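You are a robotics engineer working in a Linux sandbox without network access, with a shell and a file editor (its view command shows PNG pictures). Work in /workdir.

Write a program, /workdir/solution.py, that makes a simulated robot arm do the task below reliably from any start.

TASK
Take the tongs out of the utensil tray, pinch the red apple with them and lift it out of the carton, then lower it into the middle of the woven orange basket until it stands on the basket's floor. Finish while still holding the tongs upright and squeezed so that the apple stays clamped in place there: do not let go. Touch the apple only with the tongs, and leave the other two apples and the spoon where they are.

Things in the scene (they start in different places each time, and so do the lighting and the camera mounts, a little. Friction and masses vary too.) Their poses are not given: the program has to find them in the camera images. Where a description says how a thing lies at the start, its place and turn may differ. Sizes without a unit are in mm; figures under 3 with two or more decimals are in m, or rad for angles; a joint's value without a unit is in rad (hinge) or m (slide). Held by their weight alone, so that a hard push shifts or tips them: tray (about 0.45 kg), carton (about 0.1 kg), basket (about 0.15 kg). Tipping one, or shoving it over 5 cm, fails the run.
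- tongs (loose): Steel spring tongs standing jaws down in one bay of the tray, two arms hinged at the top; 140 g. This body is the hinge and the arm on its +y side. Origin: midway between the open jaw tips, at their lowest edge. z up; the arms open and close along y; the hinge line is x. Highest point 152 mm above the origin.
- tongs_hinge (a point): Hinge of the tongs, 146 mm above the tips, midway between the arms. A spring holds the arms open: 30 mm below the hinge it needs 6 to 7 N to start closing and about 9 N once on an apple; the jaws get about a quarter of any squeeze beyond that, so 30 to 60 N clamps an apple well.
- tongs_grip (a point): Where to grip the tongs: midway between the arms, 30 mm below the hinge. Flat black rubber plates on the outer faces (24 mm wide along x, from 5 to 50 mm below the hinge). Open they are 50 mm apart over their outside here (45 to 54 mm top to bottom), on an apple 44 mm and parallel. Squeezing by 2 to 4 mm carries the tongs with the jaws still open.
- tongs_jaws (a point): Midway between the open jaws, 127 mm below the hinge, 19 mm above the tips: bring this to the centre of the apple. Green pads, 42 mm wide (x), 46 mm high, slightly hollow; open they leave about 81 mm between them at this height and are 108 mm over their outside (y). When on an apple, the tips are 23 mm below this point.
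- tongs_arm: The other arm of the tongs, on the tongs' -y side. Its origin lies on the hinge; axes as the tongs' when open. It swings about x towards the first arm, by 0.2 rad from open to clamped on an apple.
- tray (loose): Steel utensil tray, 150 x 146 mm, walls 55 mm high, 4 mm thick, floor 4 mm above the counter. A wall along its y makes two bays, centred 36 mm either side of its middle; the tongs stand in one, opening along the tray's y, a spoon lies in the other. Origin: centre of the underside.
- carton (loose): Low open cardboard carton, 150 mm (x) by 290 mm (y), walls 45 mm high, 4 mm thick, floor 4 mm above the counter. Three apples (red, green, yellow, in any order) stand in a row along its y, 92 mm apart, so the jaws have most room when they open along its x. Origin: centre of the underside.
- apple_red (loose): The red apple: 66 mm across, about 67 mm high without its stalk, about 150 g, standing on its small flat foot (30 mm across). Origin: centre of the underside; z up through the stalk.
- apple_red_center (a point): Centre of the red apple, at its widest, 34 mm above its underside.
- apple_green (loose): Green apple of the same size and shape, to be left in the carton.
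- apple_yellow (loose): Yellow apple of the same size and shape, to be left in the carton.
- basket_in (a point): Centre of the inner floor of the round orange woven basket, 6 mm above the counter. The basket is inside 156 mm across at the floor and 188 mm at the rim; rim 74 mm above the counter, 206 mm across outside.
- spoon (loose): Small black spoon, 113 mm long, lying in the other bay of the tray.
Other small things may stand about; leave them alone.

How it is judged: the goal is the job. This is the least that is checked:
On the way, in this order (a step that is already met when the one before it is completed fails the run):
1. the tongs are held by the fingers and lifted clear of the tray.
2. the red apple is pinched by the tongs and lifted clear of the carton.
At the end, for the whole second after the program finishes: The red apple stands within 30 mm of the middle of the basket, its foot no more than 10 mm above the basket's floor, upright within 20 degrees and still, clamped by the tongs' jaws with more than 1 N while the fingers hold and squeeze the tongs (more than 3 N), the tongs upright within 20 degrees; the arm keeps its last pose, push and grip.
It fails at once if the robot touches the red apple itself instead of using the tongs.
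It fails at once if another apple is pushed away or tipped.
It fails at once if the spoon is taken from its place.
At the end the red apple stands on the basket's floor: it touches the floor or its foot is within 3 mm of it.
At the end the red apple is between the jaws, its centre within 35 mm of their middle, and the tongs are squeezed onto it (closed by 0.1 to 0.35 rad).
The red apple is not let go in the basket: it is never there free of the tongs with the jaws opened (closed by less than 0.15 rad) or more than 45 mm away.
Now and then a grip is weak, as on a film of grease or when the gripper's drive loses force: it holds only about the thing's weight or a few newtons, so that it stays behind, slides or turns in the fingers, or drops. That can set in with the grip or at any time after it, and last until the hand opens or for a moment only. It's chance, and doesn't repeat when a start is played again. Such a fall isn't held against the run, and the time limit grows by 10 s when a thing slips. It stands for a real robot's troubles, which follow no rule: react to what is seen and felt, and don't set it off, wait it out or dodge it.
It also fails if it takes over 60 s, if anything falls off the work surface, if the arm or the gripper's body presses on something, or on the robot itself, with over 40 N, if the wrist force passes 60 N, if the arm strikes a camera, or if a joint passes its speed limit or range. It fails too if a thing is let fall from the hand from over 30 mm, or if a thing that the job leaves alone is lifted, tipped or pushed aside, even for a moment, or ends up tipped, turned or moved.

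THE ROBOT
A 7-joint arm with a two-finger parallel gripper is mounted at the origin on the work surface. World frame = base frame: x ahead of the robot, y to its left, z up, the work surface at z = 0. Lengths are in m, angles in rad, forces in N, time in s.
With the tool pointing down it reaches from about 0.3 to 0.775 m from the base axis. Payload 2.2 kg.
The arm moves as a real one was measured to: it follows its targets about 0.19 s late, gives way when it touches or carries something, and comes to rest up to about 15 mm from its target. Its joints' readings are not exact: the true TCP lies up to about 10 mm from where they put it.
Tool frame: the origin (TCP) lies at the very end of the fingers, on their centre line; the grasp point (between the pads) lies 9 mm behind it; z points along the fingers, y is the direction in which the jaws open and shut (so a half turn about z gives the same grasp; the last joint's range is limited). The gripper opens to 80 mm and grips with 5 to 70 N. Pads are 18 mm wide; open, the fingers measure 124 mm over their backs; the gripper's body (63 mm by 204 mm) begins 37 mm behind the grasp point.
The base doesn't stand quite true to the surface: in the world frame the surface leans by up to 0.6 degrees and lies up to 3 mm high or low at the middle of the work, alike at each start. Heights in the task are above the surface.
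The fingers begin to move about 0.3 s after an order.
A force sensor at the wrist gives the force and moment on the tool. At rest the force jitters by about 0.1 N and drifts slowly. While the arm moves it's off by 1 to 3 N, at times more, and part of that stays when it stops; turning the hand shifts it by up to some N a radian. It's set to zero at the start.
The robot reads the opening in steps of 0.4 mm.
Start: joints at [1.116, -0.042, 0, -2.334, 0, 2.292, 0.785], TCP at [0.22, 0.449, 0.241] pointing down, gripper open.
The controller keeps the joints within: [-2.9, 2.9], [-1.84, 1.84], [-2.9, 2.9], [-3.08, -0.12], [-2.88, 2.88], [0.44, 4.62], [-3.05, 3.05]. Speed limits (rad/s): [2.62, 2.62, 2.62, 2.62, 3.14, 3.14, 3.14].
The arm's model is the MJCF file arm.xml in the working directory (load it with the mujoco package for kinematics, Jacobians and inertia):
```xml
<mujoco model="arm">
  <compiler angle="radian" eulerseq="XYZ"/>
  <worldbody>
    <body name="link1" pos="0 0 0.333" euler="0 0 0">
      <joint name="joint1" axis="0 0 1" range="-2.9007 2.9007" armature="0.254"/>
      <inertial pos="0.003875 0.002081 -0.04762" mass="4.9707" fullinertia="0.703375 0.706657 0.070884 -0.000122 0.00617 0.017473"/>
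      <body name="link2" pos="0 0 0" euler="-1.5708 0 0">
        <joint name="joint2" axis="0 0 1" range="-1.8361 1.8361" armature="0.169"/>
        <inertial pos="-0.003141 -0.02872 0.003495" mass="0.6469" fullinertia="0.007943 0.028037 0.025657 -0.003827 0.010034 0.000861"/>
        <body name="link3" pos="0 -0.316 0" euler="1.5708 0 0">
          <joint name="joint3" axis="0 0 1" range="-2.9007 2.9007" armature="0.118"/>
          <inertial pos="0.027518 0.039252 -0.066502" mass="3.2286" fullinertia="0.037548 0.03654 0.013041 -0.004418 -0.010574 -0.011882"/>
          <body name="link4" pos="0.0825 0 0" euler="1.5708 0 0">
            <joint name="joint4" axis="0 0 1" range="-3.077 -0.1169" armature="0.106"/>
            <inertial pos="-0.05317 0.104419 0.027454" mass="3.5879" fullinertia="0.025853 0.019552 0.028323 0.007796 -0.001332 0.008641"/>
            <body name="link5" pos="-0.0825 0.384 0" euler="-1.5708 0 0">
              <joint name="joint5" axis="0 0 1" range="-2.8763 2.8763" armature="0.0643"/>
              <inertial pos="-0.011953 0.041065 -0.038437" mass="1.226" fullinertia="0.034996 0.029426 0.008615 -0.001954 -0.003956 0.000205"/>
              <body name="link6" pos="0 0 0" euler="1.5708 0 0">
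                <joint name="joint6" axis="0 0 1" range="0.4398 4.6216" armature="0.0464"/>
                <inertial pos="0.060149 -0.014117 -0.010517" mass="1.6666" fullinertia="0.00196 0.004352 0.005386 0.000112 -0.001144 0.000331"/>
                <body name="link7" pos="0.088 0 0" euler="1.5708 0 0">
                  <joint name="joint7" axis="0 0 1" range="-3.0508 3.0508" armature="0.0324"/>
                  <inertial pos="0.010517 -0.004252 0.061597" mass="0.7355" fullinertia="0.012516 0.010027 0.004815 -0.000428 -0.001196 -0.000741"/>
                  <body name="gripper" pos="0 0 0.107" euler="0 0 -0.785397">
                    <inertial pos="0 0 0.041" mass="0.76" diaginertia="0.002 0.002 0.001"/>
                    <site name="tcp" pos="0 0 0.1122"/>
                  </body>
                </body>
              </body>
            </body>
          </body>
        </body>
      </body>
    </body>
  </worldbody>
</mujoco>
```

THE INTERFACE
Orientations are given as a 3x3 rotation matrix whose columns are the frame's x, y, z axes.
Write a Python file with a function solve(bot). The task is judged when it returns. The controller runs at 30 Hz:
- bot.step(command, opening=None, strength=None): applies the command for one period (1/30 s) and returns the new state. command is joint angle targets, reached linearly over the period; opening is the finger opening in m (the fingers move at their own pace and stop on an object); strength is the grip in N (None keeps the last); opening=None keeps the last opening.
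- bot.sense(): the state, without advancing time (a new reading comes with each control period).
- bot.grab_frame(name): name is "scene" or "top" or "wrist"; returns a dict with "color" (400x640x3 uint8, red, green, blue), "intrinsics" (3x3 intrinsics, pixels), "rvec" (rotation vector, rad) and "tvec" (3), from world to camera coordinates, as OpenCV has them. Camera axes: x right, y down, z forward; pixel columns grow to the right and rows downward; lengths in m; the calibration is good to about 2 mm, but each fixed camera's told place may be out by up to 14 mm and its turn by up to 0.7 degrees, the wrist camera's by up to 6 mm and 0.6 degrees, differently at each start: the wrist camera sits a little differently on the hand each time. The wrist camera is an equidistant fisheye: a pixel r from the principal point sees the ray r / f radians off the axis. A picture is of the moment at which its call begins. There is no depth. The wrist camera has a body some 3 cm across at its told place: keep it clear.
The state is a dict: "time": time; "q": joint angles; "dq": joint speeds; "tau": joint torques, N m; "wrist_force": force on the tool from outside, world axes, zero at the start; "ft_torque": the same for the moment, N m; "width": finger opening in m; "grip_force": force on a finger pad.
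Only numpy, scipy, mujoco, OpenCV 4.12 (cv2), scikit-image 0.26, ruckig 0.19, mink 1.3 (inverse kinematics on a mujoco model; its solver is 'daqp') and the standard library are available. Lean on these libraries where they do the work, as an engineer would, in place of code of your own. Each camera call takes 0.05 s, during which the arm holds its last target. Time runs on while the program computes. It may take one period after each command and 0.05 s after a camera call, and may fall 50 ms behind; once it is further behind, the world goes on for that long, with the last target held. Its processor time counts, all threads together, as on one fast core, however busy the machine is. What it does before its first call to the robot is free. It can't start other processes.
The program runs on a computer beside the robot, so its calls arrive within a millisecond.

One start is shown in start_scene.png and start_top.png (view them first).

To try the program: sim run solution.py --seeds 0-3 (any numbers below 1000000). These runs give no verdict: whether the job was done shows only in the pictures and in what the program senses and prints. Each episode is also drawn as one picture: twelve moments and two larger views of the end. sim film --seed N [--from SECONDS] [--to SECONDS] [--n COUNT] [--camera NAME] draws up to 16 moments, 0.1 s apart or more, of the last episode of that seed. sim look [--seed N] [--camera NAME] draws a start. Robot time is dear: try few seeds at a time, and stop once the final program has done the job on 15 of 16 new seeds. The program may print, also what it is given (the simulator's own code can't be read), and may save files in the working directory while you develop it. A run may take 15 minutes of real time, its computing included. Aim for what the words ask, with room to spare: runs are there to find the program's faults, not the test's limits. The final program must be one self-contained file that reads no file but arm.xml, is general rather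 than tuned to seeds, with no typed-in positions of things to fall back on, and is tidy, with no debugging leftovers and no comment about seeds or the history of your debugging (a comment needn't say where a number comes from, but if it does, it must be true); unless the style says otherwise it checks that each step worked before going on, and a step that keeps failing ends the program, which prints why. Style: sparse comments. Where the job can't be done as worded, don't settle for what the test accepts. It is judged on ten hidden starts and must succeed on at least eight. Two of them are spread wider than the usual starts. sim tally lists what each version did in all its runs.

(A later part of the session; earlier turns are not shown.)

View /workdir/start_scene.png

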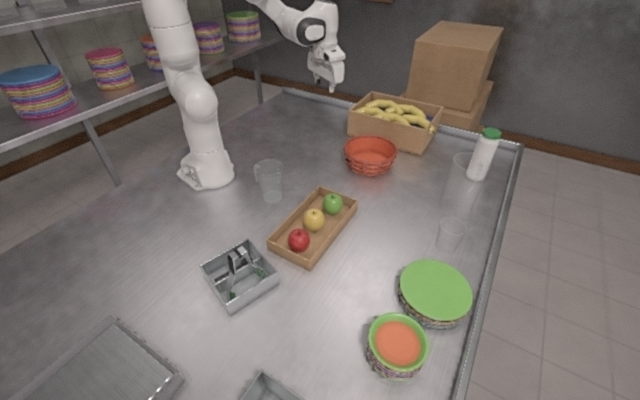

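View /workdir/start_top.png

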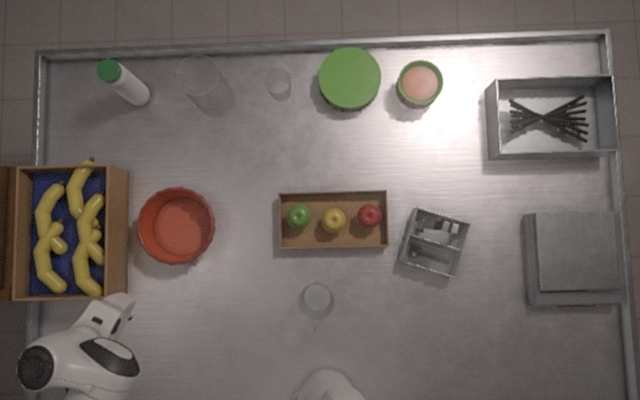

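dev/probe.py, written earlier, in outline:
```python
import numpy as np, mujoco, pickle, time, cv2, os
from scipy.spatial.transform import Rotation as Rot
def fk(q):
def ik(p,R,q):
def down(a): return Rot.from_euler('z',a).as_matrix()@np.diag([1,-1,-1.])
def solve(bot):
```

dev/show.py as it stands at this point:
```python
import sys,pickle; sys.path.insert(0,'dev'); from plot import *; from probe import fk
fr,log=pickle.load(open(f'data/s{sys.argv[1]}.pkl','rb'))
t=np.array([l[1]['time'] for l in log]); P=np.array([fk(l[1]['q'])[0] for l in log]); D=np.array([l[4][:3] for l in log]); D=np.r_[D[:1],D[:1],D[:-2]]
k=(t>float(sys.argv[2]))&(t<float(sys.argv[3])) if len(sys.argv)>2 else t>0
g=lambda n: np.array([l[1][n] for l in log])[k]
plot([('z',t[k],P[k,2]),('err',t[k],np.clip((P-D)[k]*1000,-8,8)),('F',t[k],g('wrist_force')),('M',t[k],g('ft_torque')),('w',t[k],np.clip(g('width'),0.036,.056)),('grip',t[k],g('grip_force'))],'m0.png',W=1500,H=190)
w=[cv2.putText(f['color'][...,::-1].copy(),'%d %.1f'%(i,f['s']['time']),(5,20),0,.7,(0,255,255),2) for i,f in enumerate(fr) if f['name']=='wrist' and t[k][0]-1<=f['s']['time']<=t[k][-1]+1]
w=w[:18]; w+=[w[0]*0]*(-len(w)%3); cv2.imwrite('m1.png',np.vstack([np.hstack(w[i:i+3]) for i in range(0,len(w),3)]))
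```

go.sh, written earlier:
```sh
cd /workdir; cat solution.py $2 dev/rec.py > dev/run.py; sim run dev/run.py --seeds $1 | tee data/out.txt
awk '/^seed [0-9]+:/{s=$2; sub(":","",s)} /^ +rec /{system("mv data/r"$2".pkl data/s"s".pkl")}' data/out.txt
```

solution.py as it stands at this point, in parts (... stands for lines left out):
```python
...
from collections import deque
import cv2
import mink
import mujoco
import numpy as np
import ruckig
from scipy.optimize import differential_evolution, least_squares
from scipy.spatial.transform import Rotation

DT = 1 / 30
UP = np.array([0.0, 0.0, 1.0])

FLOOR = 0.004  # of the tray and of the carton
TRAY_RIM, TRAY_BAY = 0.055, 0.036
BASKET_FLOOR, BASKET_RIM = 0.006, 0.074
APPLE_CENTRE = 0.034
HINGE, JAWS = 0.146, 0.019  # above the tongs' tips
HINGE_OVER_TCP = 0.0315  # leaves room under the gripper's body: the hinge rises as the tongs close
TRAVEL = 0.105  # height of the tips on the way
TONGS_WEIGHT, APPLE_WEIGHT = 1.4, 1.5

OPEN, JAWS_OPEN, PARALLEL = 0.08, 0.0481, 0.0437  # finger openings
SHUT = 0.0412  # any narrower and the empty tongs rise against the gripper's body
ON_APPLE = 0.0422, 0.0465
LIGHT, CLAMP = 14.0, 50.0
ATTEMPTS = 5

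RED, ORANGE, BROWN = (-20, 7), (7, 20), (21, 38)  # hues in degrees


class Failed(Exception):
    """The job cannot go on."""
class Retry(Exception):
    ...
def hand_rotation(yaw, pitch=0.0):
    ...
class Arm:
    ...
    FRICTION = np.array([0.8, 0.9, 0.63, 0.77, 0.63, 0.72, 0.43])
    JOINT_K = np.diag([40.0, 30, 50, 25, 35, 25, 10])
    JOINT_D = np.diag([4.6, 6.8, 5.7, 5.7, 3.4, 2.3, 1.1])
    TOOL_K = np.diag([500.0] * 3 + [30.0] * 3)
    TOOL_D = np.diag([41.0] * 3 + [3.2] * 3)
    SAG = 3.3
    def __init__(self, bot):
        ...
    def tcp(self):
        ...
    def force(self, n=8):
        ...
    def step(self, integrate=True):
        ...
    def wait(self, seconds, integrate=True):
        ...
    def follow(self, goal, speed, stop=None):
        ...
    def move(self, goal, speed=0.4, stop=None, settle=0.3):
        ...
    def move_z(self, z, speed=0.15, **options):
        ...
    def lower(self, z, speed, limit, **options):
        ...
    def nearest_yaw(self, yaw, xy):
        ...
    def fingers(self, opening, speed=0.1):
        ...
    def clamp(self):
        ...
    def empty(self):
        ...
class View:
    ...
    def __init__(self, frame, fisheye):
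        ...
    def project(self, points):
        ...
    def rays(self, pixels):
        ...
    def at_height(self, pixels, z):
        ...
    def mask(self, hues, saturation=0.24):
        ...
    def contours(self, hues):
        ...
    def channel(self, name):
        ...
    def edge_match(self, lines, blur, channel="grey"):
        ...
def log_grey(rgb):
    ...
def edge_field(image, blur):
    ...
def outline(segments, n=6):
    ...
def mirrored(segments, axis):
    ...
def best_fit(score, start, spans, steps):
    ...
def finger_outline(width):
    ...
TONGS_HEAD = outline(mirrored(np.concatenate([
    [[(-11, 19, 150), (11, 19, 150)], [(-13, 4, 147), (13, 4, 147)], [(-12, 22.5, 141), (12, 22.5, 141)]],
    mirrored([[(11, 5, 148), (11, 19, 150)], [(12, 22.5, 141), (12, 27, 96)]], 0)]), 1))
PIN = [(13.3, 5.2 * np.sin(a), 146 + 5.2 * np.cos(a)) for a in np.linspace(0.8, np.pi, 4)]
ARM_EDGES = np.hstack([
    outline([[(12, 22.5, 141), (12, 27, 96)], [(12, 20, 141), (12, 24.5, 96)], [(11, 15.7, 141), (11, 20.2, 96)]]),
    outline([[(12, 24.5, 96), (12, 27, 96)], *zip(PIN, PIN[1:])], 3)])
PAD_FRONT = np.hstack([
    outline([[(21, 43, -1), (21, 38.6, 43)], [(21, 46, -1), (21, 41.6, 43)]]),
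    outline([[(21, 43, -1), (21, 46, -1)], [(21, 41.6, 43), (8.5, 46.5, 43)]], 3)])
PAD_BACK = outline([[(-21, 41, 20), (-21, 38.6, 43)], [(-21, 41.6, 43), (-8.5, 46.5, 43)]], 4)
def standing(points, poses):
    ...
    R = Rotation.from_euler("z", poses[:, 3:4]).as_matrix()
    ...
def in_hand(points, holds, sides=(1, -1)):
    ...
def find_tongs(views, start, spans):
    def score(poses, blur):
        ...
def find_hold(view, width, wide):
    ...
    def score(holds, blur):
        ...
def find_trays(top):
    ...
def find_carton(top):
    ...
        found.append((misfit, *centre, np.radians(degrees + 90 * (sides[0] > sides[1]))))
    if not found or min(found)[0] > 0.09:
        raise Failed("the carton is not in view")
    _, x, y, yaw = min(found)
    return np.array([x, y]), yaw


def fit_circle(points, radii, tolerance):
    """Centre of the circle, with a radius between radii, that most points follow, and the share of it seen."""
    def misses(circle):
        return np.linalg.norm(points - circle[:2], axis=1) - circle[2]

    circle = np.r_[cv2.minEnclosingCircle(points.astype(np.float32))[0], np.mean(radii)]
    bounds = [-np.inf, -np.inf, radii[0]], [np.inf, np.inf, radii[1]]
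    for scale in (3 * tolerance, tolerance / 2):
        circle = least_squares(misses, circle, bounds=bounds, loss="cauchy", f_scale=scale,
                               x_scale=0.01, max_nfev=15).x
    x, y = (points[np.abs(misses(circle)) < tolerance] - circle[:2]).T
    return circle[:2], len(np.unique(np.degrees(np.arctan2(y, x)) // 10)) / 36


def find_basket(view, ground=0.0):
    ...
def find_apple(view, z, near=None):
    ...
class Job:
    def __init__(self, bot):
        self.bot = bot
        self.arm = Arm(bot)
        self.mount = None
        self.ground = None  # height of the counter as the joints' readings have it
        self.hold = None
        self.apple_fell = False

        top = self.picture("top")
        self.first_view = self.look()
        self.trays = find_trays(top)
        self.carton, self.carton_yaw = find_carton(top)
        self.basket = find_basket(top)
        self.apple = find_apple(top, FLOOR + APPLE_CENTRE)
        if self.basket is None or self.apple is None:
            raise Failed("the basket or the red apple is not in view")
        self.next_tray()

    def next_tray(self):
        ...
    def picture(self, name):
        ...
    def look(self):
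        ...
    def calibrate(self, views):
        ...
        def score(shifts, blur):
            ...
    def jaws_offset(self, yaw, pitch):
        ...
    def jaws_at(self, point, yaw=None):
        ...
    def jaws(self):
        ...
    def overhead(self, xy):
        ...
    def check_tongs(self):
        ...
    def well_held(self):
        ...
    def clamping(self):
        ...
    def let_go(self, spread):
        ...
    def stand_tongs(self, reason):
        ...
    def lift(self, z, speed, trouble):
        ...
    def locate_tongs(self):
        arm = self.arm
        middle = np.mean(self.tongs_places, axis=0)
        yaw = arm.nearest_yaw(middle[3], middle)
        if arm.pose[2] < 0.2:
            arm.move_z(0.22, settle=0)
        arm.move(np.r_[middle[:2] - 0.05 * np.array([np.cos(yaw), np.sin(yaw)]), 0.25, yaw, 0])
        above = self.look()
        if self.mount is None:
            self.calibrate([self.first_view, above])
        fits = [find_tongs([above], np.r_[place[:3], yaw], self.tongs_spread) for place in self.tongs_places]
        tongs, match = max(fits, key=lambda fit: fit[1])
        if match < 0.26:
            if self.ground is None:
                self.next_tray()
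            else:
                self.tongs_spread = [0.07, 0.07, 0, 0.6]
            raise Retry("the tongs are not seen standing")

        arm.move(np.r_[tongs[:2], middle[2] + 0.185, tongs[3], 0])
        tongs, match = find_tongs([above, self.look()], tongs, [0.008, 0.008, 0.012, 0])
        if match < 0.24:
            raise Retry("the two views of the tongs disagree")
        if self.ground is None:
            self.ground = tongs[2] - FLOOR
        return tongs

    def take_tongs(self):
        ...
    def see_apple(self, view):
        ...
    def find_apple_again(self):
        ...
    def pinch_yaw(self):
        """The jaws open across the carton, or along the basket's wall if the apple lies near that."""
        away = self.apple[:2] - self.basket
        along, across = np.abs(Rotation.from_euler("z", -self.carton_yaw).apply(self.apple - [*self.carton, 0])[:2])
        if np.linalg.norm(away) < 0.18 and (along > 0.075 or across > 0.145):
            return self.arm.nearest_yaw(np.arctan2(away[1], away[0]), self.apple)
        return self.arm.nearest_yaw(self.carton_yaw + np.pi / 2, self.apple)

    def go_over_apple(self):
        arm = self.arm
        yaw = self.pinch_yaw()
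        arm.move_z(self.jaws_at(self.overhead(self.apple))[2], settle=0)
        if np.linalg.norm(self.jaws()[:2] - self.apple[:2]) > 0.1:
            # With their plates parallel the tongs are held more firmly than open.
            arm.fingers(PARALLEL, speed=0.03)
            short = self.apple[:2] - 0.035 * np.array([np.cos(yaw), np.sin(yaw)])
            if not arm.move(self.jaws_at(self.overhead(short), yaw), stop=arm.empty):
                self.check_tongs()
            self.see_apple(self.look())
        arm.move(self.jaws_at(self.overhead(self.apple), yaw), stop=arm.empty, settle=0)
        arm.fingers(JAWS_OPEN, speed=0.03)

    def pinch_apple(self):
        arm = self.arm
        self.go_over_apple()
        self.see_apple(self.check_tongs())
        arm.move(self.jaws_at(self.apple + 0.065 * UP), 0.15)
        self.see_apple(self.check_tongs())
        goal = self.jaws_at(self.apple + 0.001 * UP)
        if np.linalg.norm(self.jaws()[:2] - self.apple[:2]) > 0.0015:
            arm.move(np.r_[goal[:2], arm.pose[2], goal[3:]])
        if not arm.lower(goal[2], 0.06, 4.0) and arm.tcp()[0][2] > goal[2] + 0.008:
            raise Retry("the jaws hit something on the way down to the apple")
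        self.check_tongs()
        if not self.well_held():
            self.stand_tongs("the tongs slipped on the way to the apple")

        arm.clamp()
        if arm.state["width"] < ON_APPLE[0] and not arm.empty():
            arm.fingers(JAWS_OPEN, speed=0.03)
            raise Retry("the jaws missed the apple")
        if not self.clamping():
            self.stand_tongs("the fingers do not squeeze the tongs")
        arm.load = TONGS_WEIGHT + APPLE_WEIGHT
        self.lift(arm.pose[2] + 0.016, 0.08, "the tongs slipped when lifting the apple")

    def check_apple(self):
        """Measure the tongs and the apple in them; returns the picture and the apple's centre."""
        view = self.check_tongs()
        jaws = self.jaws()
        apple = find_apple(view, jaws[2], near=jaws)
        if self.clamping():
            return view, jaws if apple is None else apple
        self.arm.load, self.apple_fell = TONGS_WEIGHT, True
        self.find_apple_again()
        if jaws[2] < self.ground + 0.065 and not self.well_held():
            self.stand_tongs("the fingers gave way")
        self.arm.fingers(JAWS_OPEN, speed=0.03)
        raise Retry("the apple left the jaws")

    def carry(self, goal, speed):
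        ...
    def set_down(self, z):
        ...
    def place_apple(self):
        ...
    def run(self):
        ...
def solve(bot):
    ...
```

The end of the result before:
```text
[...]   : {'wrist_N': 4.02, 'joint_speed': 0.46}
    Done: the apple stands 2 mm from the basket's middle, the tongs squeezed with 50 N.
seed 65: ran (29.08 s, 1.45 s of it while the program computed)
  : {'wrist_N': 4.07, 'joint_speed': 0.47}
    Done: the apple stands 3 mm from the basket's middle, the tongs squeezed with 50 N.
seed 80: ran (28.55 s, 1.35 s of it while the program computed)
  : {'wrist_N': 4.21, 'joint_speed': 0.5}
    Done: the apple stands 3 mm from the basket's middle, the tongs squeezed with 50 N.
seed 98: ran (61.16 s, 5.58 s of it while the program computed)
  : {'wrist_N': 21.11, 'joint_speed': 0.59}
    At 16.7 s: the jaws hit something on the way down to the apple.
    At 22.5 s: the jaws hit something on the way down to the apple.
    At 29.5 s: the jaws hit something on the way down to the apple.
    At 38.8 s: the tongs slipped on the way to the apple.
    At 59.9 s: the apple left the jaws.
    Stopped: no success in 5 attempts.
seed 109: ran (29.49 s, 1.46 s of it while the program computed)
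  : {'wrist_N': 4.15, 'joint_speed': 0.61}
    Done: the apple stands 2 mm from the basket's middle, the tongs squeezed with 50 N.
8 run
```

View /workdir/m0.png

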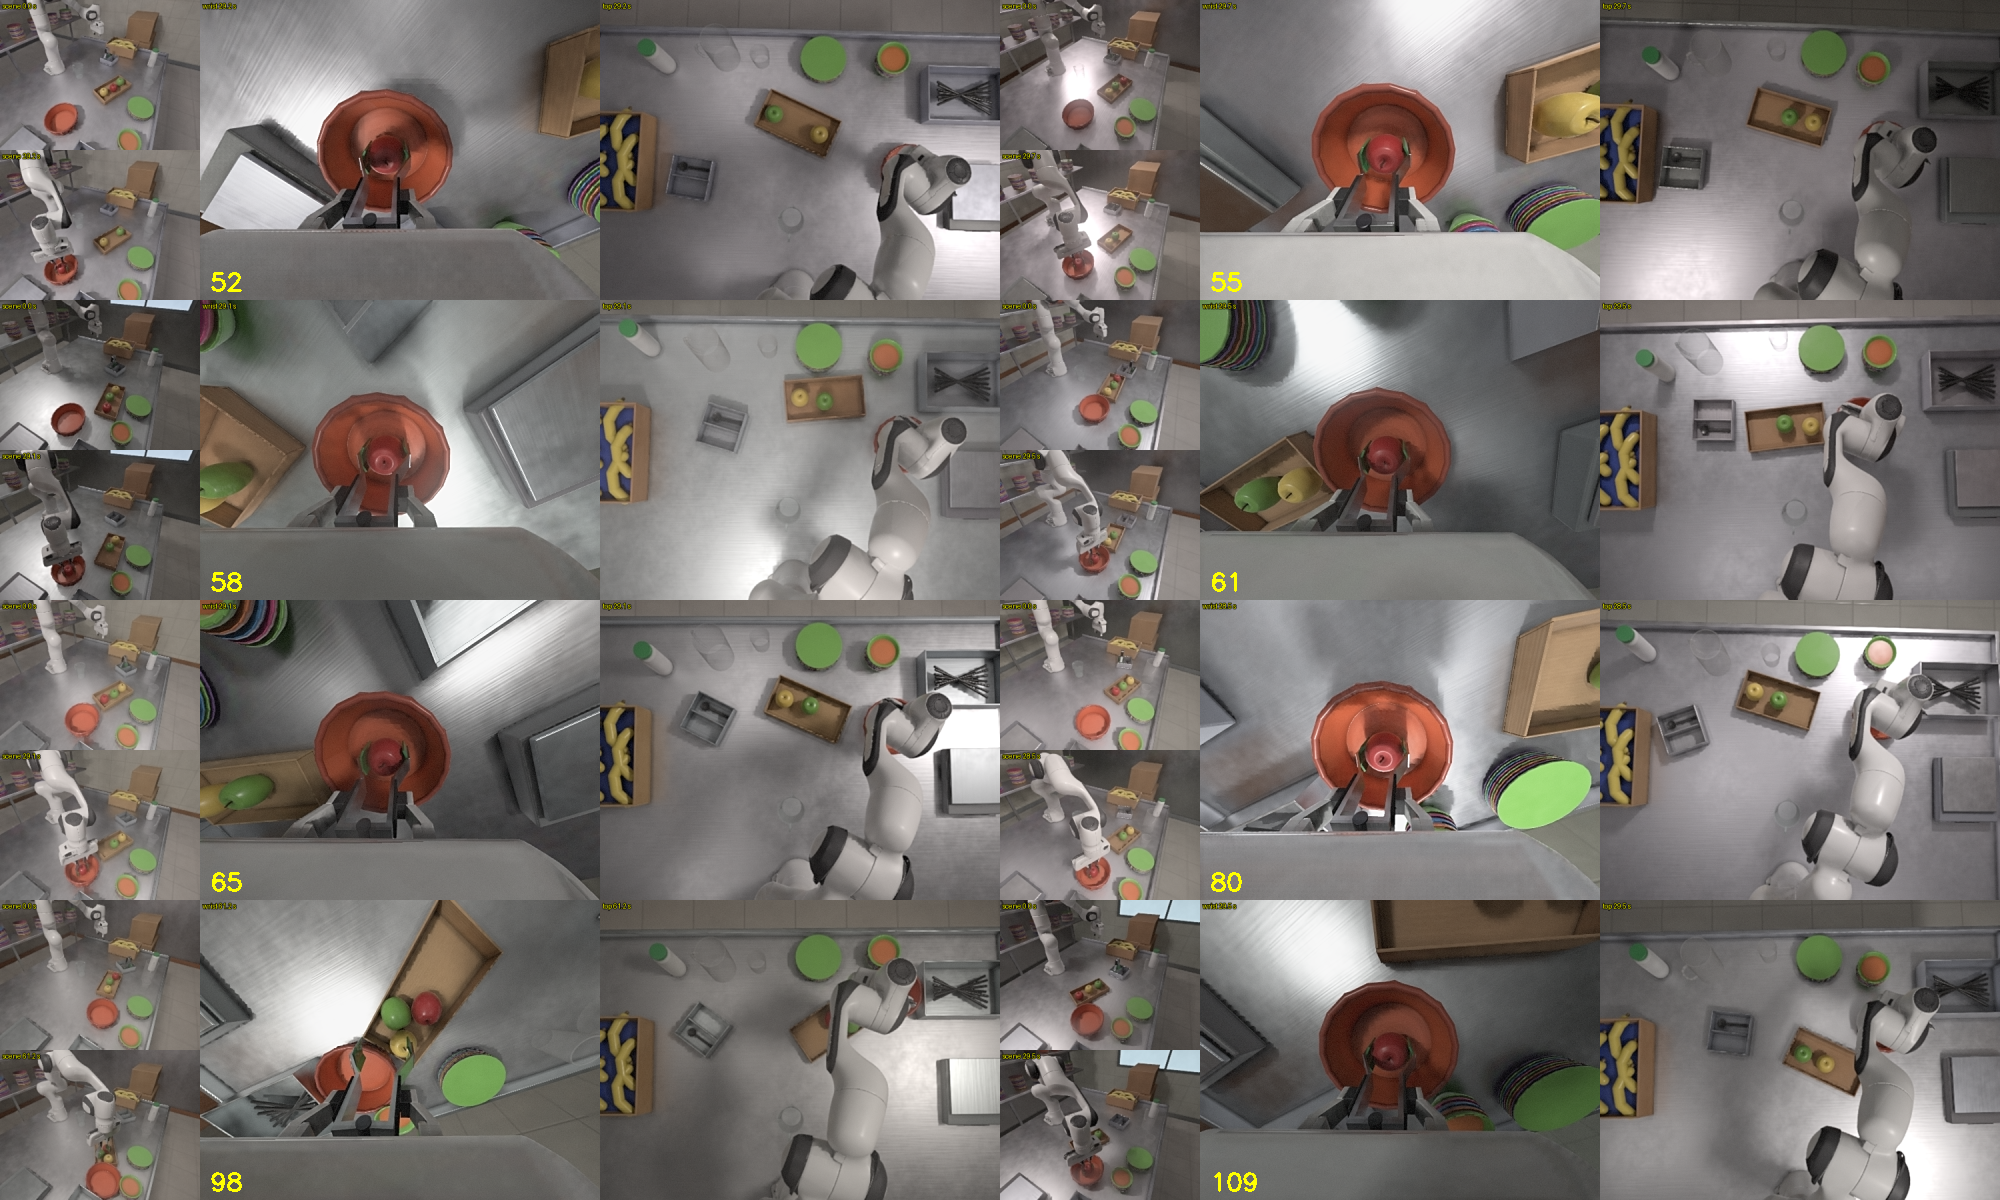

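```bash
cd /workdir; sim film --seed 98 --from 7 --to 22 --n 16 --camera wrist; sim film --seed 98 --from 14.5 --to 17.5 --n 12 --camera wrist
```

```text
picture: /workdir/pics/part_0_98.png
picture: /workdir/pics/part_1_98.png
```

View /workdir/pics/part_0_98.png

View /workdir/pics/part_1_98.png

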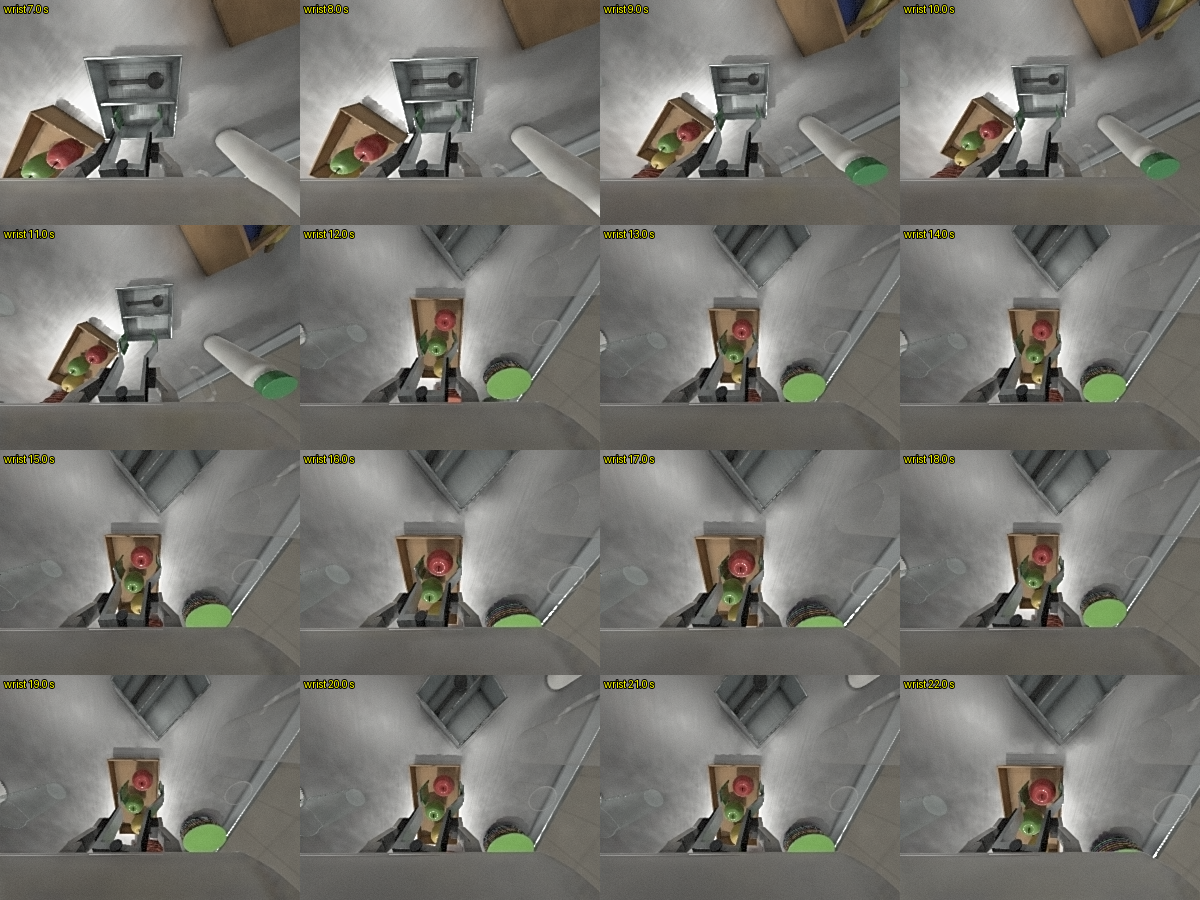

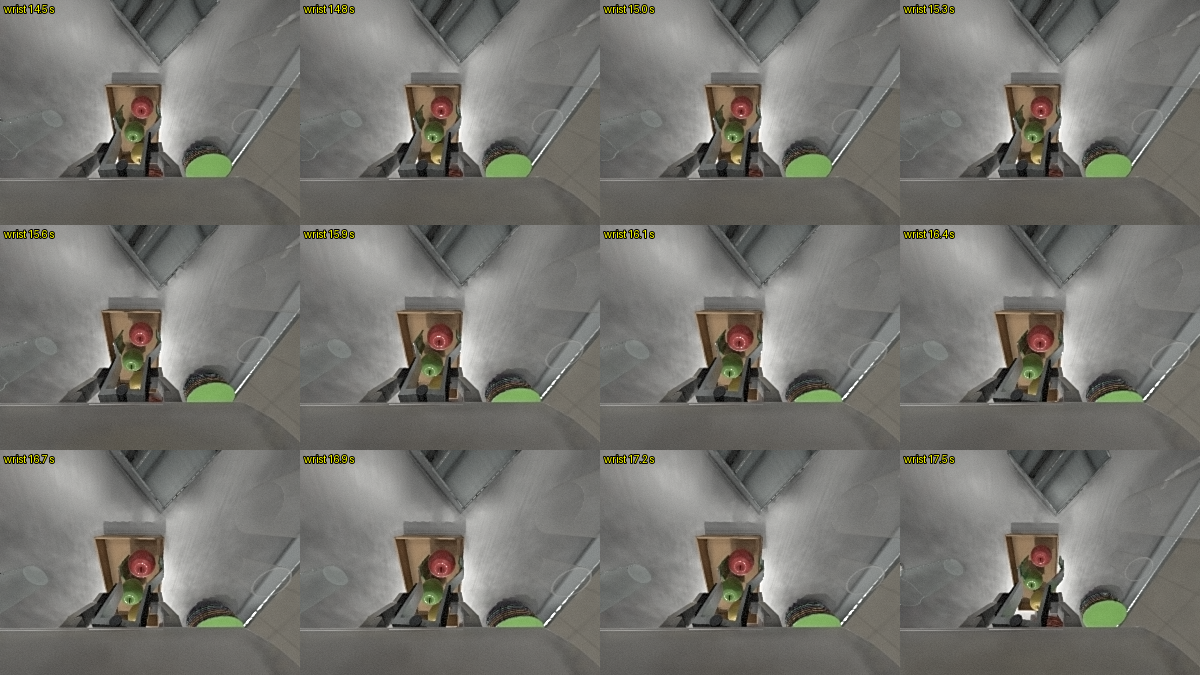

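```bash
cd /workdir; cp solution.py dev/v1.py; cat > dev/wall.py <<'E'
import sys,pickle,glob; sys.path.insert(0,'.'); from solution import *
sys.path.insert(0,'dev'); from probe import fk
np.set_printoptions(precision=1,suppress=True,linewidth=170)
a=pickle.load(open('data/probe_7459.pkl','rb'))[0]; E={}
for i in range(10,110):
    f=dict(a[0]); f['color']=cv2.imread(f'data/look/top_{i}.png')[...,::-1].copy(); v=View(f,0)
    c,y=find_carton(v); ap=find_apple(v,.038); y=(y+np.pi/2)%np.pi-np.pi/2; E[i]=Rotation.from_euler('z',-y).apply(ap-[*c,0])[:2]*1000
e=np.array(list(E.values())); print(np.sort(e[:,0])); print(np.sort(np.abs(e[:,1]))); print({k:round(v[0]) for k,v in E.items() if abs(v[0])>14})
for s in (2,12,13,14,15,16,17,18,19,20,21):
    fr,log=pickle.load(open(f'data/s{s}.pkl','rb')); _,y=find_carton(View(fr[0],0)); y=(y+np.pi/2)%np.pi-np.pi/2; print(s,E.get(s,[0])[0].__round__(1),end=': ')
    for f in fr[5:11]:
        v=View(f,1); p,R=fk(f['s']['q']); v.centre=v.centre+R@[.003,0,.004]; ap=find_apple(v,.038,near=np.r_[p[:2],.038])
        if ap is None or p[2]<.17: continue
        P=np.vstack([v.at_height(c,.045) for c in v.contours(BROWN)]); x,yy,_=Rotation.from_euler('z',-y).apply(P-ap).T
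        k=(abs(yy)<.04); o=[x[k&(sg*x>.04)&(sg*x<.115)] for sg in (-1,1)]; m=[np.median(u) for u in o]
        print(f'e={-500*sum(m):.1f} w={1000*(m[1]-m[0]):.0f} n={len(o[0])},{len(o[1])}',end=' | ')
    print()
E
python dev/wall.py
```

```text
[-22.  -20.  -19.9 -16.4 -14.6 -13.8 -13.4 -12.3 -11.1 -10.3 -10.2 -10.2  -8.   -7.6  -7.   -7.   -6.7  -5.8  -5.6  -5.5  -5.3  -5.3  -4.8  -4.8  -4.7  -4.5  -4.4  -4.1
  -3.9  -3.5  -3.4  -3.2  -3.2  -2.6  -2.1  -2.   -1.8  -1.4  -1.3  -0.5  -0.4  -0.3  -0.2  -0.2   0.2   0.2   0.4   0.8   0.9   1.2   1.7   2.2   2.6   3.    3.    3.5
   3.6   3.9   4.    4.4   4.6   4.7   4.7   5.1   6.1   6.4   6.4   6.4   6.6   6.8   6.9   7.    8.1   8.4   8.5   9.    9.2   9.4  10.2  10.2  10.3  11.1  11.2  11.7
  11.8  12.1  12.1  12.1  12.2  12.7  14.3  15.7  16.4  16.5  16.6  17.6  17.6  18.5  25.3  25.5]
[  0.6   0.6   0.8   1.    1.1   1.2   1.3   1.5   1.7   1.7   1.8   2.1   2.7   2.9   3.4   3.9   4.    4.6   4.7   4.7   5.2   5.4   5.7   6.2  83.5  86.9  88.3  88.6
  88.8  89.2  89.4  89.8  89.8  89.9  89.9  90.2  90.3  90.4  90.5  90.5  90.8  91.9  92.   92.1  92.2  92.2  92.4  92.9  93.   93.2  93.3  93.5  93.6  93.6  93.8  93.9
  93.9  94.1  94.3  94.4  94.6  94.8  94.8  94.8  94.8  94.9  95.2  95.4  95.5  95.5  95.5  95.7  95.7  96.   96.1  96.6  96.6  96.8  97.4  97.7  98.1  98.2  98.7  99.1
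  99.3  99.9 100.4 100.7 100.9 101.5 101.7 101.7 101.8 102.  102.6 102.9 103.7 105.5 107.4 107.5]
{18: -15, 25: 18, 45: 16, 47: 17, 51: -22, 54: 25, 55: 19, 56: -16, 61: 18, 62: -20, 65: 16, 66: 14, 91: -20, 92: 16, 98: 25}
2 0: e=-9.0 w=120 n=114,200 | e=-2.3 w=113 n=113,192 | 
12 12.2: e=10.6 w=147 n=91,89 | e=0.6 w=126 n=182,85 | e=3.0 w=116 n=207,111 | 
13 -13.4: e=-16.1 w=146 n=95,103 | e=-3.8 w=122 n=83,182 | e=-4.1 w=115 n=101,202 | 
14 -7.0: e=2.5 w=119 n=120,89 | e=0.3 w=120 n=88,189 | e=-3.1 w=115 n=108,263 | 
15 11.7: e=9.6 w=147 n=93,90 | e=10.1 w=144 n=159,91 | e=13.3 w=138 n=183,171 | 
16 -3.2: e=-4.5 w=147 n=93,84 | e=-5.4 w=133 n=178,122 | e=-4.0 w=131 n=203,162 | 
17 6.6: e=5.2 w=146 n=125,88 | e=2.8 w=128 n=131,192 | e=-1.2 w=135 n=157,170 | 
18 -14.6: e=-16.3 w=148 n=91,87 | e=-15.4 w=137 n=114,154 | e=-16.0 w=129 n=120,195 | 
19 -1.3: e=-5.2 w=143 n=129,87 | e=-7.1 w=137 n=100,147 | 
20 3.6: e=-0.3 w=145 n=155,88 | e=-1.8 w=122 n=133,180 | e=-6.8 w=131 n=167,172 | 
21 0.9: e=-6.7 w=146 n=96,120 | e=-0.0 w=121 n=97,182 | e=-5.4 w=119 n=127,254 |
```

```bash
cd /workdir; sed -i 's/m=\[np.median(u) for u in o\]/m=[np.percentile(o[0],15),np.percentile(o[1],85)]/; s/^for i in range(10,110)/for i in range(10,22)/' dev/wall.py; python dev/wall.py | tail -11
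```

```text
2 0: e=-10.4 w=145 n=114,200 | e=-10.0 w=145 n=113,192 | 
12 12.2: e=10.5 w=148 n=91,89 | e=10.6 w=147 n=182,85 | e=10.7 w=147 n=207,111 | 
13 -13.4: e=-16.1 w=146 n=95,103 | e=-15.6 w=146 n=83,182 | e=-15.9 w=146 n=101,202 | 
14 -7.0: e=2.3 w=121 n=120,89 | e=-8.2 w=141 n=88,189 | e=-9.1 w=141 n=108,263 | 
15 11.7: e=9.6 w=147 n=93,90 | e=9.4 w=147 n=159,91 | e=9.7 w=147 n=183,171 | 
16 -3.2: e=-4.5 w=148 n=93,84 | e=-5.5 w=147 n=178,122 | e=-5.3 w=147 n=203,162 | 
17 6.6: e=5.3 w=147 n=125,88 | e=4.3 w=146 n=131,192 | e=4.0 w=146 n=157,170 | 
18 -14.6: e=-16.3 w=149 n=91,87 | e=-16.3 w=148 n=114,154 | e=-16.4 w=148 n=120,195 | 
19 -1.3: e=-5.2 w=145 n=129,87 | e=-4.5 w=144 n=100,147 | 
20 3.6: e=-0.1 w=146 n=155,88 | e=-0.8 w=145 n=133,180 | e=-0.6 w=145 n=167,172 | 
21 0.9: e=-6.7 w=147 n=96,120 | e=-6.4 w=147 n=97,182 | e=-7.1 w=147 n=127,254 |
```

```bash
cd /workdir; sim film --seed 98 --from 52 --to 59.5 --n 16 --camera wrist; python - <<'E'
s=open('dev/dbg_solution.py').read()
def rep(a,b):
    global s
    assert a in s,a
    s=s.replace(a,b)
rep("TRAY_RIM, TRAY_BAY = 0.055, 0.036\n","TRAY_RIM, TRAY_BAY = 0.055, 0.036\nCARTON_RIM = 0.045\n")
rep('''def fit_circle(''','''def across_carton(points, origin, yaw):
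    """Distances of points from origin along the carton's short and long sides."""
    return (points[..., :2] - origin[:2]) @ Rotation.from_euler("z", yaw).as_matrix()[:2, :2]


def find_off_middle(view, apple, yaw, ground):
    """How far the apple stands from the line midway between the carton's long walls, if both are seen."""
    rim = [view.at_height(contour, ground + CARTON_RIM) for contour in view.contours(BROWN)]
    x, y = across_carton(np.vstack([apple, *rim]), apple, yaw).T
    walls = [side * x[(np.abs(y) < 0.04) & (side * x > 0.03) & (side * x < 0.12)] for side in (-1, 1)]
    if min(map(len, walls)) < 30:
        return None
    left, right = (np.percentile(wall, 85) for wall in walls)
    return abs(left - right) / 2 if 0.14 < left + right < 0.156 else None


def fit_circle(''')
rep('''        self.next_tray()

    def next_tray''','''        self.off_middle = abs(across_carton(self.apple, self.carton, self.carton_yaw)[0])
        self.next_tray()

    def next_tray''')
rep('''        print('apple', apple) #DBG
''','''        off_middle = find_off_middle(view, apple, self.carton_yaw, self.ground)
        if off_middle is not None:
            self.off_middle = off_middle
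        print('off', off_middle, self.off_middle, 'jaws-apple', (self.jaws()-apple)*1000) #DBG

    def open_jaws(self):
        """Open as far as leaves a jaw room between the apple and the carton's nearer wall."""
        narrower = np.clip(0.6 * (self.off_middle - 0.013), 0, 0.007)
        opening = JAWS_OPEN - narrower / JAW_TRAVEL
        if abs(opening - self.arm.opening) > 0.0003:
            self.arm.fingers(opening, speed=0.03)
''')
rep("ON_APPLE = 0.0422, 0.0465\n","ON_APPLE = 0.0422, 0.0465\nJAW_TRAVEL = 1.75  # of one jaw per change of the finger opening\n")
rep('''        along, across = np.abs(Rotation.from_euler("z", -self.carton_yaw).apply(self.apple - [*self.carton, 0])[:2])
        if np.linalg.norm(away) < 0.18 and (along > 0.075 or across > 0.145):''','''        outside = (np.abs(across_carton(self.apple, self.carton, self.carton_yaw)) > [0.075, 0.145]).any()
        if outside and np.linalg.norm(away) < 0.18:''')
rep('''stop=arm.empty, settle=0)
        arm.fingers(JAWS_OPEN, speed=0.03)
''','''stop=arm.empty)
        self.open_jaws()
''')
rep('''        self.see_apple(self.check_tongs())
        arm.move(self.jaws_at(self.apple + 0.065''','''        self.see_apple(self.check_tongs())
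        self.open_jaws()
        arm.move(self.jaws_at(self.apple + 0.065''')
rep("arm.lower(goal[2], 0.06, 4.0)","arm.lower(goal[2], 0.04, 3.5)")
rep("        self.arm.load, self.apple_fell = TONGS_WEIGHT, True\n","        self.arm.load, self.apple_fell, self.off_middle = TONGS_WEIGHT, True, 0.0\n")
open('dev/dbg_solution.py','w').write(s)
open('solution.py','w').write(''.join(l for l in s.splitlines(True) if '#DBG' not in l))
E
sed -i 's/cat solution.py/cat dev\/dbg_solution.py/' dev/go.sh; bash dev/go.sh 98,54,51 | grep -vE "tongs \[\(|printed|mount"; python dev/show.py 98 12 24
```

View /workdir/pics/part_2_98.png

View /workdir/m1.png

```text
picture: /workdir/pics/part_2_98.png
seed 98: ran (29.07 s, 1.47 s of it while the program computed)
  peaks (forces smoothed over 0.04 s; joint_speed as a share of its limit): {'wrist_N': 4.62, 'joint_speed': 0.59}
    tongs [0.619  0.3098 0.0032 2.4792] 0.5094106738979294
    hold 8.2 False [ 1.0465  0.3561 33.6237  9.9139  2.2485 59.4918] 0.73 0.04836 6.3
    hold 9.7 False [ 1.0549  0.304  33.7321  6.9237  2.3514 63.165 ] 0.72 0.04836 6.3
    off 0.02175425118789696 0.02175425118789696 jaws-apple [ -4.8498 -30.3836  85.7739]
    hold 14.0 False [  0.9295   0.3999  34.517   10.1779   1.0193 144.8841] 0.72 0.04524 7.3
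    off 0.021208468096767286 0.021208468096767286 jaws-apple [-0.1581  1.4902 86.9979]
    hold 15.1 False [  1.5709   0.3285  35.1978  13.934   -1.9283 146.9009] 0.66 0.04524 7.3
    off 0.021254952152725368 0.021254952152725368 jaws-apple [-0.1863 -0.6025 63.7245]
    hold 17.5 False [  1.2992   0.3186  34.8458  16.0248   2.5707 148.1763] 0.72 0.04524 7.3
    hold 19.5 False [  1.0412   0.5117  35.0627  15.2132   1.4455 186.7027] 0.63 0.04329 50.0
    hold 21.0 False [  1.2989   0.3939  35.364   16.9704   2.7127 186.4648] 0.69 0.04329 50.0
    in jaws [-0.8426  2.5304  0.    ]
    hold 23.4 False [  0.8451   0.5093  34.8786   8.4652   0.0472 187.0613] 0.61 0.04329 50.0
    in jaws [-1.7874  0.8658  0.    ]
    basket [ 0.6467 -0.2758] [ 0.6465 -0.2642]
    touch -0.7567926796190061 [-4.4781 -2.1282  1.7867]
    hold 27.4 False [  0.879    0.4937  35.1019   8.2598  -0.825  186.8498] 0.59 0.04329 50.0
    in jaws [-1.3775  0.5933  0.    ]
    end [ 0.647  -0.2746] [ 0.6467 -0.2759  0.0387]
    Done: the apple stands 1 mm from the basket's middle, the tongs squeezed with 50 N.
    rec 98346
seed 54: ran (30.04 s, 1.48 s of it while the program computed)
  peaks (forces smoothed over 0.04 s; joint_speed as a share of its limit): {'wrist_N': 4.55, 'joint_speed': 0.48}
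    tongs [0.5852 0.2916 0.0063 0.0449] 0.49229767867082863
    hold 7.9 False [ -3.6204   0.273   30.1897 -26.2651  -5.4131  56.3465] 0.74 0.04836 6.7
    hold 9.5 False [ -4.3433   0.553   29.5116 -25.3835  -6.0769  47.5119] 0.74 0.04836 6.7
    off 0.02140392703700528 0.02140392703700528 jaws-apple [  6.0501 -33.1778  85.9245]
    hold 14.4 False [ -4.6091   0.7034  30.628  -30.5198  -6.2296 138.8963] 0.61 0.04524 8.0
    off 0.02154069122203288 0.02154069122203288 jaws-apple [-0.4836  0.9577 87.1746]
    hold 15.6 False [ -4.4833   0.5612  30.4519 -26.4399  -2.4241 136.6141] 0.6 0.04524 8.0
    off 0.021105119223012753 0.021105119223012753 jaws-apple [-0.3274 -1.7259 63.1873]
    hold 18.5 False [ -3.584    0.2286  31.3473 -12.0114   4.4797 142.9622] 0.51 0.04524 8.0
    hold 20.4 False [ -3.9768   0.3019  31.7848 -22.171   -2.8597 186.9554] 0.5 0.04329 50.0
    hold 21.9 False [ -4.1557   0.4751  31.466  -23.3557  -3.9411 188.5614] 0.59 0.04329 50.0
    in jaws [0.152  1.3201 0.    ]
    hold 24.4 False [ -4.2908   0.4748  30.8509 -21.3508  -5.3925 189.1339] 0.68 0.04329 50.0
    in jaws [-1.6275  1.1061  0.    ]
    basket [ 0.5338 -0.3044] [ 0.5519 -0.3022]
    touch -0.7721680091944128 [2.6936 2.3845 1.5739]
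    hold 28.4 False [ -4.1405   0.3011  31.169  -25.5071  -3.8995 190.3256] 0.69 0.04329 50.0
    in jaws [-1.0548  0.779   0.    ]
    end [ 0.5334 -0.3021] [ 0.5342 -0.3043  0.0418]
    Done: the apple stands 2 mm from the basket's middle, the tongs squeezed with 50 N.
    rec 21716
seed 51: ran (29.65 s, 1.45 s of it while the program computed)
  peaks (forces smoothed over 0.04 s; joint_speed as a share of its limit): {'wrist_N': 3.92, 'joint_speed': 0.5}
    tongs [ 0.5505  0.2904  0.006  -0.0413] 0.44453164048348603
    hold 8.1 False [ -3.8009   0.0447  30.3238 -27.9047  -0.8673  54.6206] 0.71 0.04836 6.7
    hold 9.6 False [ -4.4307   0.0782  29.6308 -22.7408   1.9536  45.9428] 0.7 0.04836 6.7
    off 0.02291603315545481 0.02291603315545481 jaws-apple [-9.1027 60.5042 85.7087]
    hold 14.8 False [ -4.6676   0.2951  30.3738 -20.889   -1.9211 142.502 ] 0.68 0.04485 8.2
    off 0.02342261520047946 0.02342261520047946 jaws-apple [ 0.9507 -1.7118 86.7119]
    hold 16.0 False [ -4.4651   0.1988  30.8099 -19.6901  -1.7105 146.4274] 0.67 0.04485 8.2
    off 0.023495607359866978 0.023495607359866978 jaws-apple [-0.6837  0.9802 64.0381]
    hold 18.3 False [ -4.3121   0.0631  30.9422 -20.5586   1.8334 152.3307] 0.64 0.04485 8.2
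    hold 20.3 False [ -4.1283   0.094   31.3878 -13.2819   0.2802 184.3453] 0.6 0.04329 50.0
    hold 21.7 False [ -3.7114  -0.0795  31.5272 -14.4451   2.5426 187.0429] 0.66 0.04329 50.0
    in jaws [-0.3177  1.1476  0.    ]
    hold 24.1 False [ -4.218    0.0176  31.6149 -22.6864   2.7715 189.5575] 0.64 0.04329 50.0
    in jaws [ 0.6725 -0.3025  0.    ]
    basket [ 0.5915 -0.2597] [ 0.5834 -0.2342]
    touch -1.1907139711515302 [-0.6962  1.0232  2.0176]
    hold 28.1 False [ -4.5929   0.2015  31.2086 -25.9774   1.3599 185.192 ] 0.56 0.04329 50.0
    in jaws [-0.0205 -0.0814  0.    ]
    end [ 0.5926 -0.2603] [ 0.5906 -0.2589  0.0404]
    Done: the apple stands 2 mm from the basket's middle, the tongs squeezed with 50 N.
    rec 23635
seed 51 drawn, picture: /workdir/pics/film_37_51.png
seed 54 drawn, picture: /workdir/pics/film_37_54.png
seed 98 drawn, picture: /workdir/pics/film_37_98.png
3 run
```

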